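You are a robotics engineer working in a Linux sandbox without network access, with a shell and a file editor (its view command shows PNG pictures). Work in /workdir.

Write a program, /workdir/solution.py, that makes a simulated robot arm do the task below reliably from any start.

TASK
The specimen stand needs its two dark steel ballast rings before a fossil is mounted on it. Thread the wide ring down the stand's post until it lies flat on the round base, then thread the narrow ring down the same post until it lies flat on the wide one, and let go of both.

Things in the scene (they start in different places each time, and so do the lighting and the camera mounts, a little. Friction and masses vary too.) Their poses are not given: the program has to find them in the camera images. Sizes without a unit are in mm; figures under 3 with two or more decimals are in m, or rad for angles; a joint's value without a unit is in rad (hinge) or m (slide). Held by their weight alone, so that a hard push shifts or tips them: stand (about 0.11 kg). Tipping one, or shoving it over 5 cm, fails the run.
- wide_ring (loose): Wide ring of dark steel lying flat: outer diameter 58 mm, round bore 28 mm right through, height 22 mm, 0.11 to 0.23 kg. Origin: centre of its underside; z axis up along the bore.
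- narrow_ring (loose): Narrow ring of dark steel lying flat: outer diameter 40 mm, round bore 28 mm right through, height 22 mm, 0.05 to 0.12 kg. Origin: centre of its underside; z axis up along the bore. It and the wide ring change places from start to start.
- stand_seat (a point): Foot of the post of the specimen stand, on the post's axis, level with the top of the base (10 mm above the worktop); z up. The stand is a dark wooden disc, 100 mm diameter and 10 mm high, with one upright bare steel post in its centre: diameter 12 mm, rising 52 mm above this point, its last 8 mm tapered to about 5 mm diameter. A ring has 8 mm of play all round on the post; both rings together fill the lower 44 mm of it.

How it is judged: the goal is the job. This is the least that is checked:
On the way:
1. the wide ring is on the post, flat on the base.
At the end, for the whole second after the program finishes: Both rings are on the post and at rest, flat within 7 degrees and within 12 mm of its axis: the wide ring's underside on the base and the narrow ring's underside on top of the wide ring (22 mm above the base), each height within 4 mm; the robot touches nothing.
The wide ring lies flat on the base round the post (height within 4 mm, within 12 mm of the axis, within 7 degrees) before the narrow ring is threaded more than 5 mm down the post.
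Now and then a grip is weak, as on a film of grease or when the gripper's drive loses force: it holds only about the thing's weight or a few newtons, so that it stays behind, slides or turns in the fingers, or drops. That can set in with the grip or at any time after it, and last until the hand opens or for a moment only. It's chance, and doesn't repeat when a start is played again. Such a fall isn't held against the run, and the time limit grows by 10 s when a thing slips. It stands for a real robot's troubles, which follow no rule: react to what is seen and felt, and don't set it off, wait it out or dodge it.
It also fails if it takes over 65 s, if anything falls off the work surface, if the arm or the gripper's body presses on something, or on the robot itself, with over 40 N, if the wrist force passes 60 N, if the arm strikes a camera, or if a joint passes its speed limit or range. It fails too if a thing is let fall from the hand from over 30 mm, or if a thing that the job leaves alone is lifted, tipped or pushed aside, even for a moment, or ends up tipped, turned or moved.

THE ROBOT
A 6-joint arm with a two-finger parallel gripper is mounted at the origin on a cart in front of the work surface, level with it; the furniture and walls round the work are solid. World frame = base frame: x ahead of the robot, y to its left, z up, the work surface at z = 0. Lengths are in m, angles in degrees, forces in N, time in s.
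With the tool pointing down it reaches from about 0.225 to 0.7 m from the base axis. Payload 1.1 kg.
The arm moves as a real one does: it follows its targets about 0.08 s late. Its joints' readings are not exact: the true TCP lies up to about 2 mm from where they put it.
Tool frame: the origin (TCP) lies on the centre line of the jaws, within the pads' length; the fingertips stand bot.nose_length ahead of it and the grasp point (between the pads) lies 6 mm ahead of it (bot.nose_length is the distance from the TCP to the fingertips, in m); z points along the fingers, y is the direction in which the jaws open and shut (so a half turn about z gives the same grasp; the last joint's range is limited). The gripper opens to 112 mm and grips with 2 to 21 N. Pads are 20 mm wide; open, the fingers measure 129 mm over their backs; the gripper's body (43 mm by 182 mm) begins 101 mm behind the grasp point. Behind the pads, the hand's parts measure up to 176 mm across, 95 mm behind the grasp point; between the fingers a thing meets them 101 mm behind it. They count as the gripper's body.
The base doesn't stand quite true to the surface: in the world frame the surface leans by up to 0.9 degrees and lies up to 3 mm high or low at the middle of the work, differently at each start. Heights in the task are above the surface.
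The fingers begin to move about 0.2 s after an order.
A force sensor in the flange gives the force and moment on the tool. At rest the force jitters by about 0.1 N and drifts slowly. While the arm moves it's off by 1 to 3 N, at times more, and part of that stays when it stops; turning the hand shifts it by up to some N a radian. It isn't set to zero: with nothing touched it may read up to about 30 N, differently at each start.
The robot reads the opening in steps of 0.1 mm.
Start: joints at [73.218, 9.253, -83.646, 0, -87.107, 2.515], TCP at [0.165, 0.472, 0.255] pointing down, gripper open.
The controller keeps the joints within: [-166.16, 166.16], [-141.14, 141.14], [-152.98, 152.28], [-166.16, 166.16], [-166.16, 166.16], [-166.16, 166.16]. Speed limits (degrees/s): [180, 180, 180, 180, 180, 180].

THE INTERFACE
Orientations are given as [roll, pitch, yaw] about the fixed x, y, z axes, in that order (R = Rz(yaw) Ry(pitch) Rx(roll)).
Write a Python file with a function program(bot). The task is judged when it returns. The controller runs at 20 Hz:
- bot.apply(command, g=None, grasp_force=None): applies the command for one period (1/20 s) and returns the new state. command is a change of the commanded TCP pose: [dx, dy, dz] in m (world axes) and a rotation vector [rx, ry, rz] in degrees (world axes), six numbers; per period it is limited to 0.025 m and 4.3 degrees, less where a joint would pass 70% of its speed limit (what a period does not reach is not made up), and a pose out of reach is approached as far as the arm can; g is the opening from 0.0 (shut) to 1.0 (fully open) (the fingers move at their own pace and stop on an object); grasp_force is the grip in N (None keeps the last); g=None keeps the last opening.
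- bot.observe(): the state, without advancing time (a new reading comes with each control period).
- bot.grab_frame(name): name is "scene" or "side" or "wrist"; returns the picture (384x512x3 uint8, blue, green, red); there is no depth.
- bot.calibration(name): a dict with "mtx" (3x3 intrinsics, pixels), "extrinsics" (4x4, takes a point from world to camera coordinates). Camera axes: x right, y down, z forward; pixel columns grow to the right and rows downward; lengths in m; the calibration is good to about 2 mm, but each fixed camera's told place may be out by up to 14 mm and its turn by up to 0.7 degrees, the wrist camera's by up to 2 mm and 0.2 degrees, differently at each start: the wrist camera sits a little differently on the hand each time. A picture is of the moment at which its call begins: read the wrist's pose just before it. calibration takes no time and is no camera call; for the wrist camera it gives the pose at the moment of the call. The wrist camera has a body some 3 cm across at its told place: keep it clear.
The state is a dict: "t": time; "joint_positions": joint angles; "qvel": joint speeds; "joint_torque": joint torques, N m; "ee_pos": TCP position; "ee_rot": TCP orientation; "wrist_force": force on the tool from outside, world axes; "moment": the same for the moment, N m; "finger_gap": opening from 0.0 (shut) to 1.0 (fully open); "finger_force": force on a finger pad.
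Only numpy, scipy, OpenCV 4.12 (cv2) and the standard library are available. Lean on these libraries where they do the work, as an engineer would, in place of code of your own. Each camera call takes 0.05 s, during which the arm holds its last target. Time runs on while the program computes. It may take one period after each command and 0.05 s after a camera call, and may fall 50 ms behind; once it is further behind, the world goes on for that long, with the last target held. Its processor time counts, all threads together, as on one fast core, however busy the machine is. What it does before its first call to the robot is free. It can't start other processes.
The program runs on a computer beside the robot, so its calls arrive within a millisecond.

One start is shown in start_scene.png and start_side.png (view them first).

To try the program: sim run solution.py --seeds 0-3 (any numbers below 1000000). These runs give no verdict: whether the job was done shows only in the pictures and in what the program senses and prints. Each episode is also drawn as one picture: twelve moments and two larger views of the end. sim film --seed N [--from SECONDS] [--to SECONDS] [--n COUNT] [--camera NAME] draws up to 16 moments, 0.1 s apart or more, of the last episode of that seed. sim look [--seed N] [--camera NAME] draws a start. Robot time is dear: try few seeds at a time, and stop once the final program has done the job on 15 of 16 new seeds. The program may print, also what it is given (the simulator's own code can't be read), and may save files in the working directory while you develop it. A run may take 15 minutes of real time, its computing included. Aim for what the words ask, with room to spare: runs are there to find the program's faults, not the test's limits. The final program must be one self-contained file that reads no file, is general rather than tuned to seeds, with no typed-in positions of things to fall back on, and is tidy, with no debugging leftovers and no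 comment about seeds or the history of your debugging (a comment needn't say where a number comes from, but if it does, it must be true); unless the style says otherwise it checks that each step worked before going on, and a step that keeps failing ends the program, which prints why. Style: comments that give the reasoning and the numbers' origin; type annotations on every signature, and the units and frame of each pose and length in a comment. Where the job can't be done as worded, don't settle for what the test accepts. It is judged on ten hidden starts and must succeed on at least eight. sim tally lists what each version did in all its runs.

View /workdir/start_scene.png

View /workdir/start_side.png

```bash
cd /workdir; ls -la; sim --help; sim run --help; sim look --help; sim film --help; nproc; python3 -V
```

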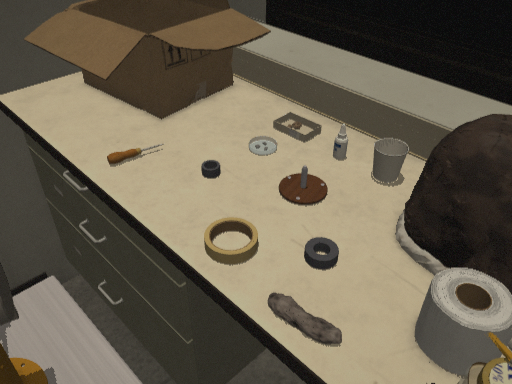

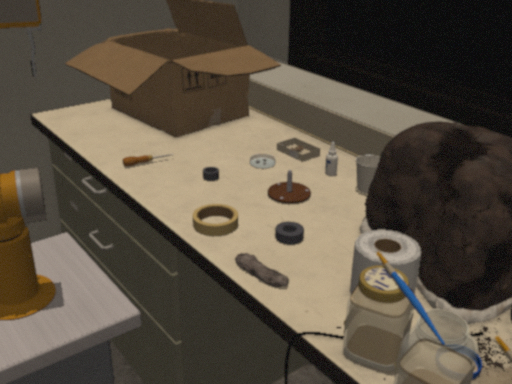

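```text
total 624
drwxr-xr-x  3 agent agent   4096 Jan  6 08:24 .
drwxr-xr-x 23 root  root    4096 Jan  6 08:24 ..
drwxr-xr-x  2 agent agent   4096 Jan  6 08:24 pics
-rw-r--r--  1 agent agent 304131 Jan  1  1970 start_scene.png
-rw-r--r--  1 agent agent 317151 Jan  1  1970 start_side.png
usage: sim [-h] {run,look,film,tally} ...

positional arguments:
  {run,look,film,tally}

options:
  -h, --help            show this help message and exit
usage: sim run [-h] [--seeds SEEDS] [--film] program

positional arguments:
  program

options:
  -h, --help     show this help message and exit
  --seeds SEEDS
  --film
usage: sim look [-h] [--seed SEED] [--camera CAMERA]

options:
  -h, --help       show this help message and exit
  --seed SEED
  --camera CAMERA
usage: sim film [-h] [--seed SEED] [--from START] [--to STOP] [--n N]
                [--camera CAMERA]

options:
  -h, --help       show this help message and exit
  --seed SEED
  --from START
  --to STOP
  --n N
  --camera CAMERA
4
Python 3.13.15
```

```bash
cd /workdir; for s in 0 1 2 3 4 5; do sim look --seed $s --camera scene; done; sim look --seed 0 --camera wrist; sim look --seed 0; ls -la pics; python3 -c "import cv2,scipy,numpy;print(cv2.__version__,scipy.__version__,numpy.__version__)"
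```

```text
picture: /workdir/pics/look_1.png
picture: /workdir/pics/look_2.png
picture: /workdir/pics/look_3.png
picture: /workdir/pics/look_4.png
picture: /workdir/pics/look_5.png
picture: /workdir/pics/look_6.png
picture: /workdir/pics/look_7.png
picture: /workdir/pics/look_8.png
total 2292
drwxr-xr-x 2 agent agent   4096 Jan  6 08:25 .
drwxr-xr-x 3 agent agent   4096 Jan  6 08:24 ..
-rw-r--r-- 1 agent agent 294750 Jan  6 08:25 look_1.png
-rw-r--r-- 1 agent agent 303044 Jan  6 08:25 look_2.png
-rw-r--r-- 1 agent agent 308287 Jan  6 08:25 look_3.png
-rw-r--r-- 1 agent agent 304617 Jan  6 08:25 look_4.png
-rw-r--r-- 1 agent agent 300811 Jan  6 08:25 look_5.png
-rw-r--r-- 1 agent agent 306770 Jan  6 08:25 look_6.png
-rw-r--r-- 1 agent agent 214006 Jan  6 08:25 look_7.png
-rw-r--r-- 1 agent agent 294750 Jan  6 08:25 look_8.png
4.12.0 1.16.1 2.3.5
```

```bash
cd /workdir; python3 -c "
import cv2,numpy as np
im=[cv2.imread(f'pics/look_{i}.png') for i in range(1,9)]
print([i.shape for i in im])
im[7]=im[6]*0
cv2.imwrite('m.png',np.vstack([np.hstack(im[0:3]),np.hstack(im[3:6]),np.hstack([im[6],im[7],im[7]])]))"
```

View /workdir/m.png

```text
[(384, 512, 3), (384, 512, 3), (384, 512, 3), (384, 512, 3), (384, 512, 3), (384, 512, 3), (384, 512, 3), (384, 512, 3)]
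```

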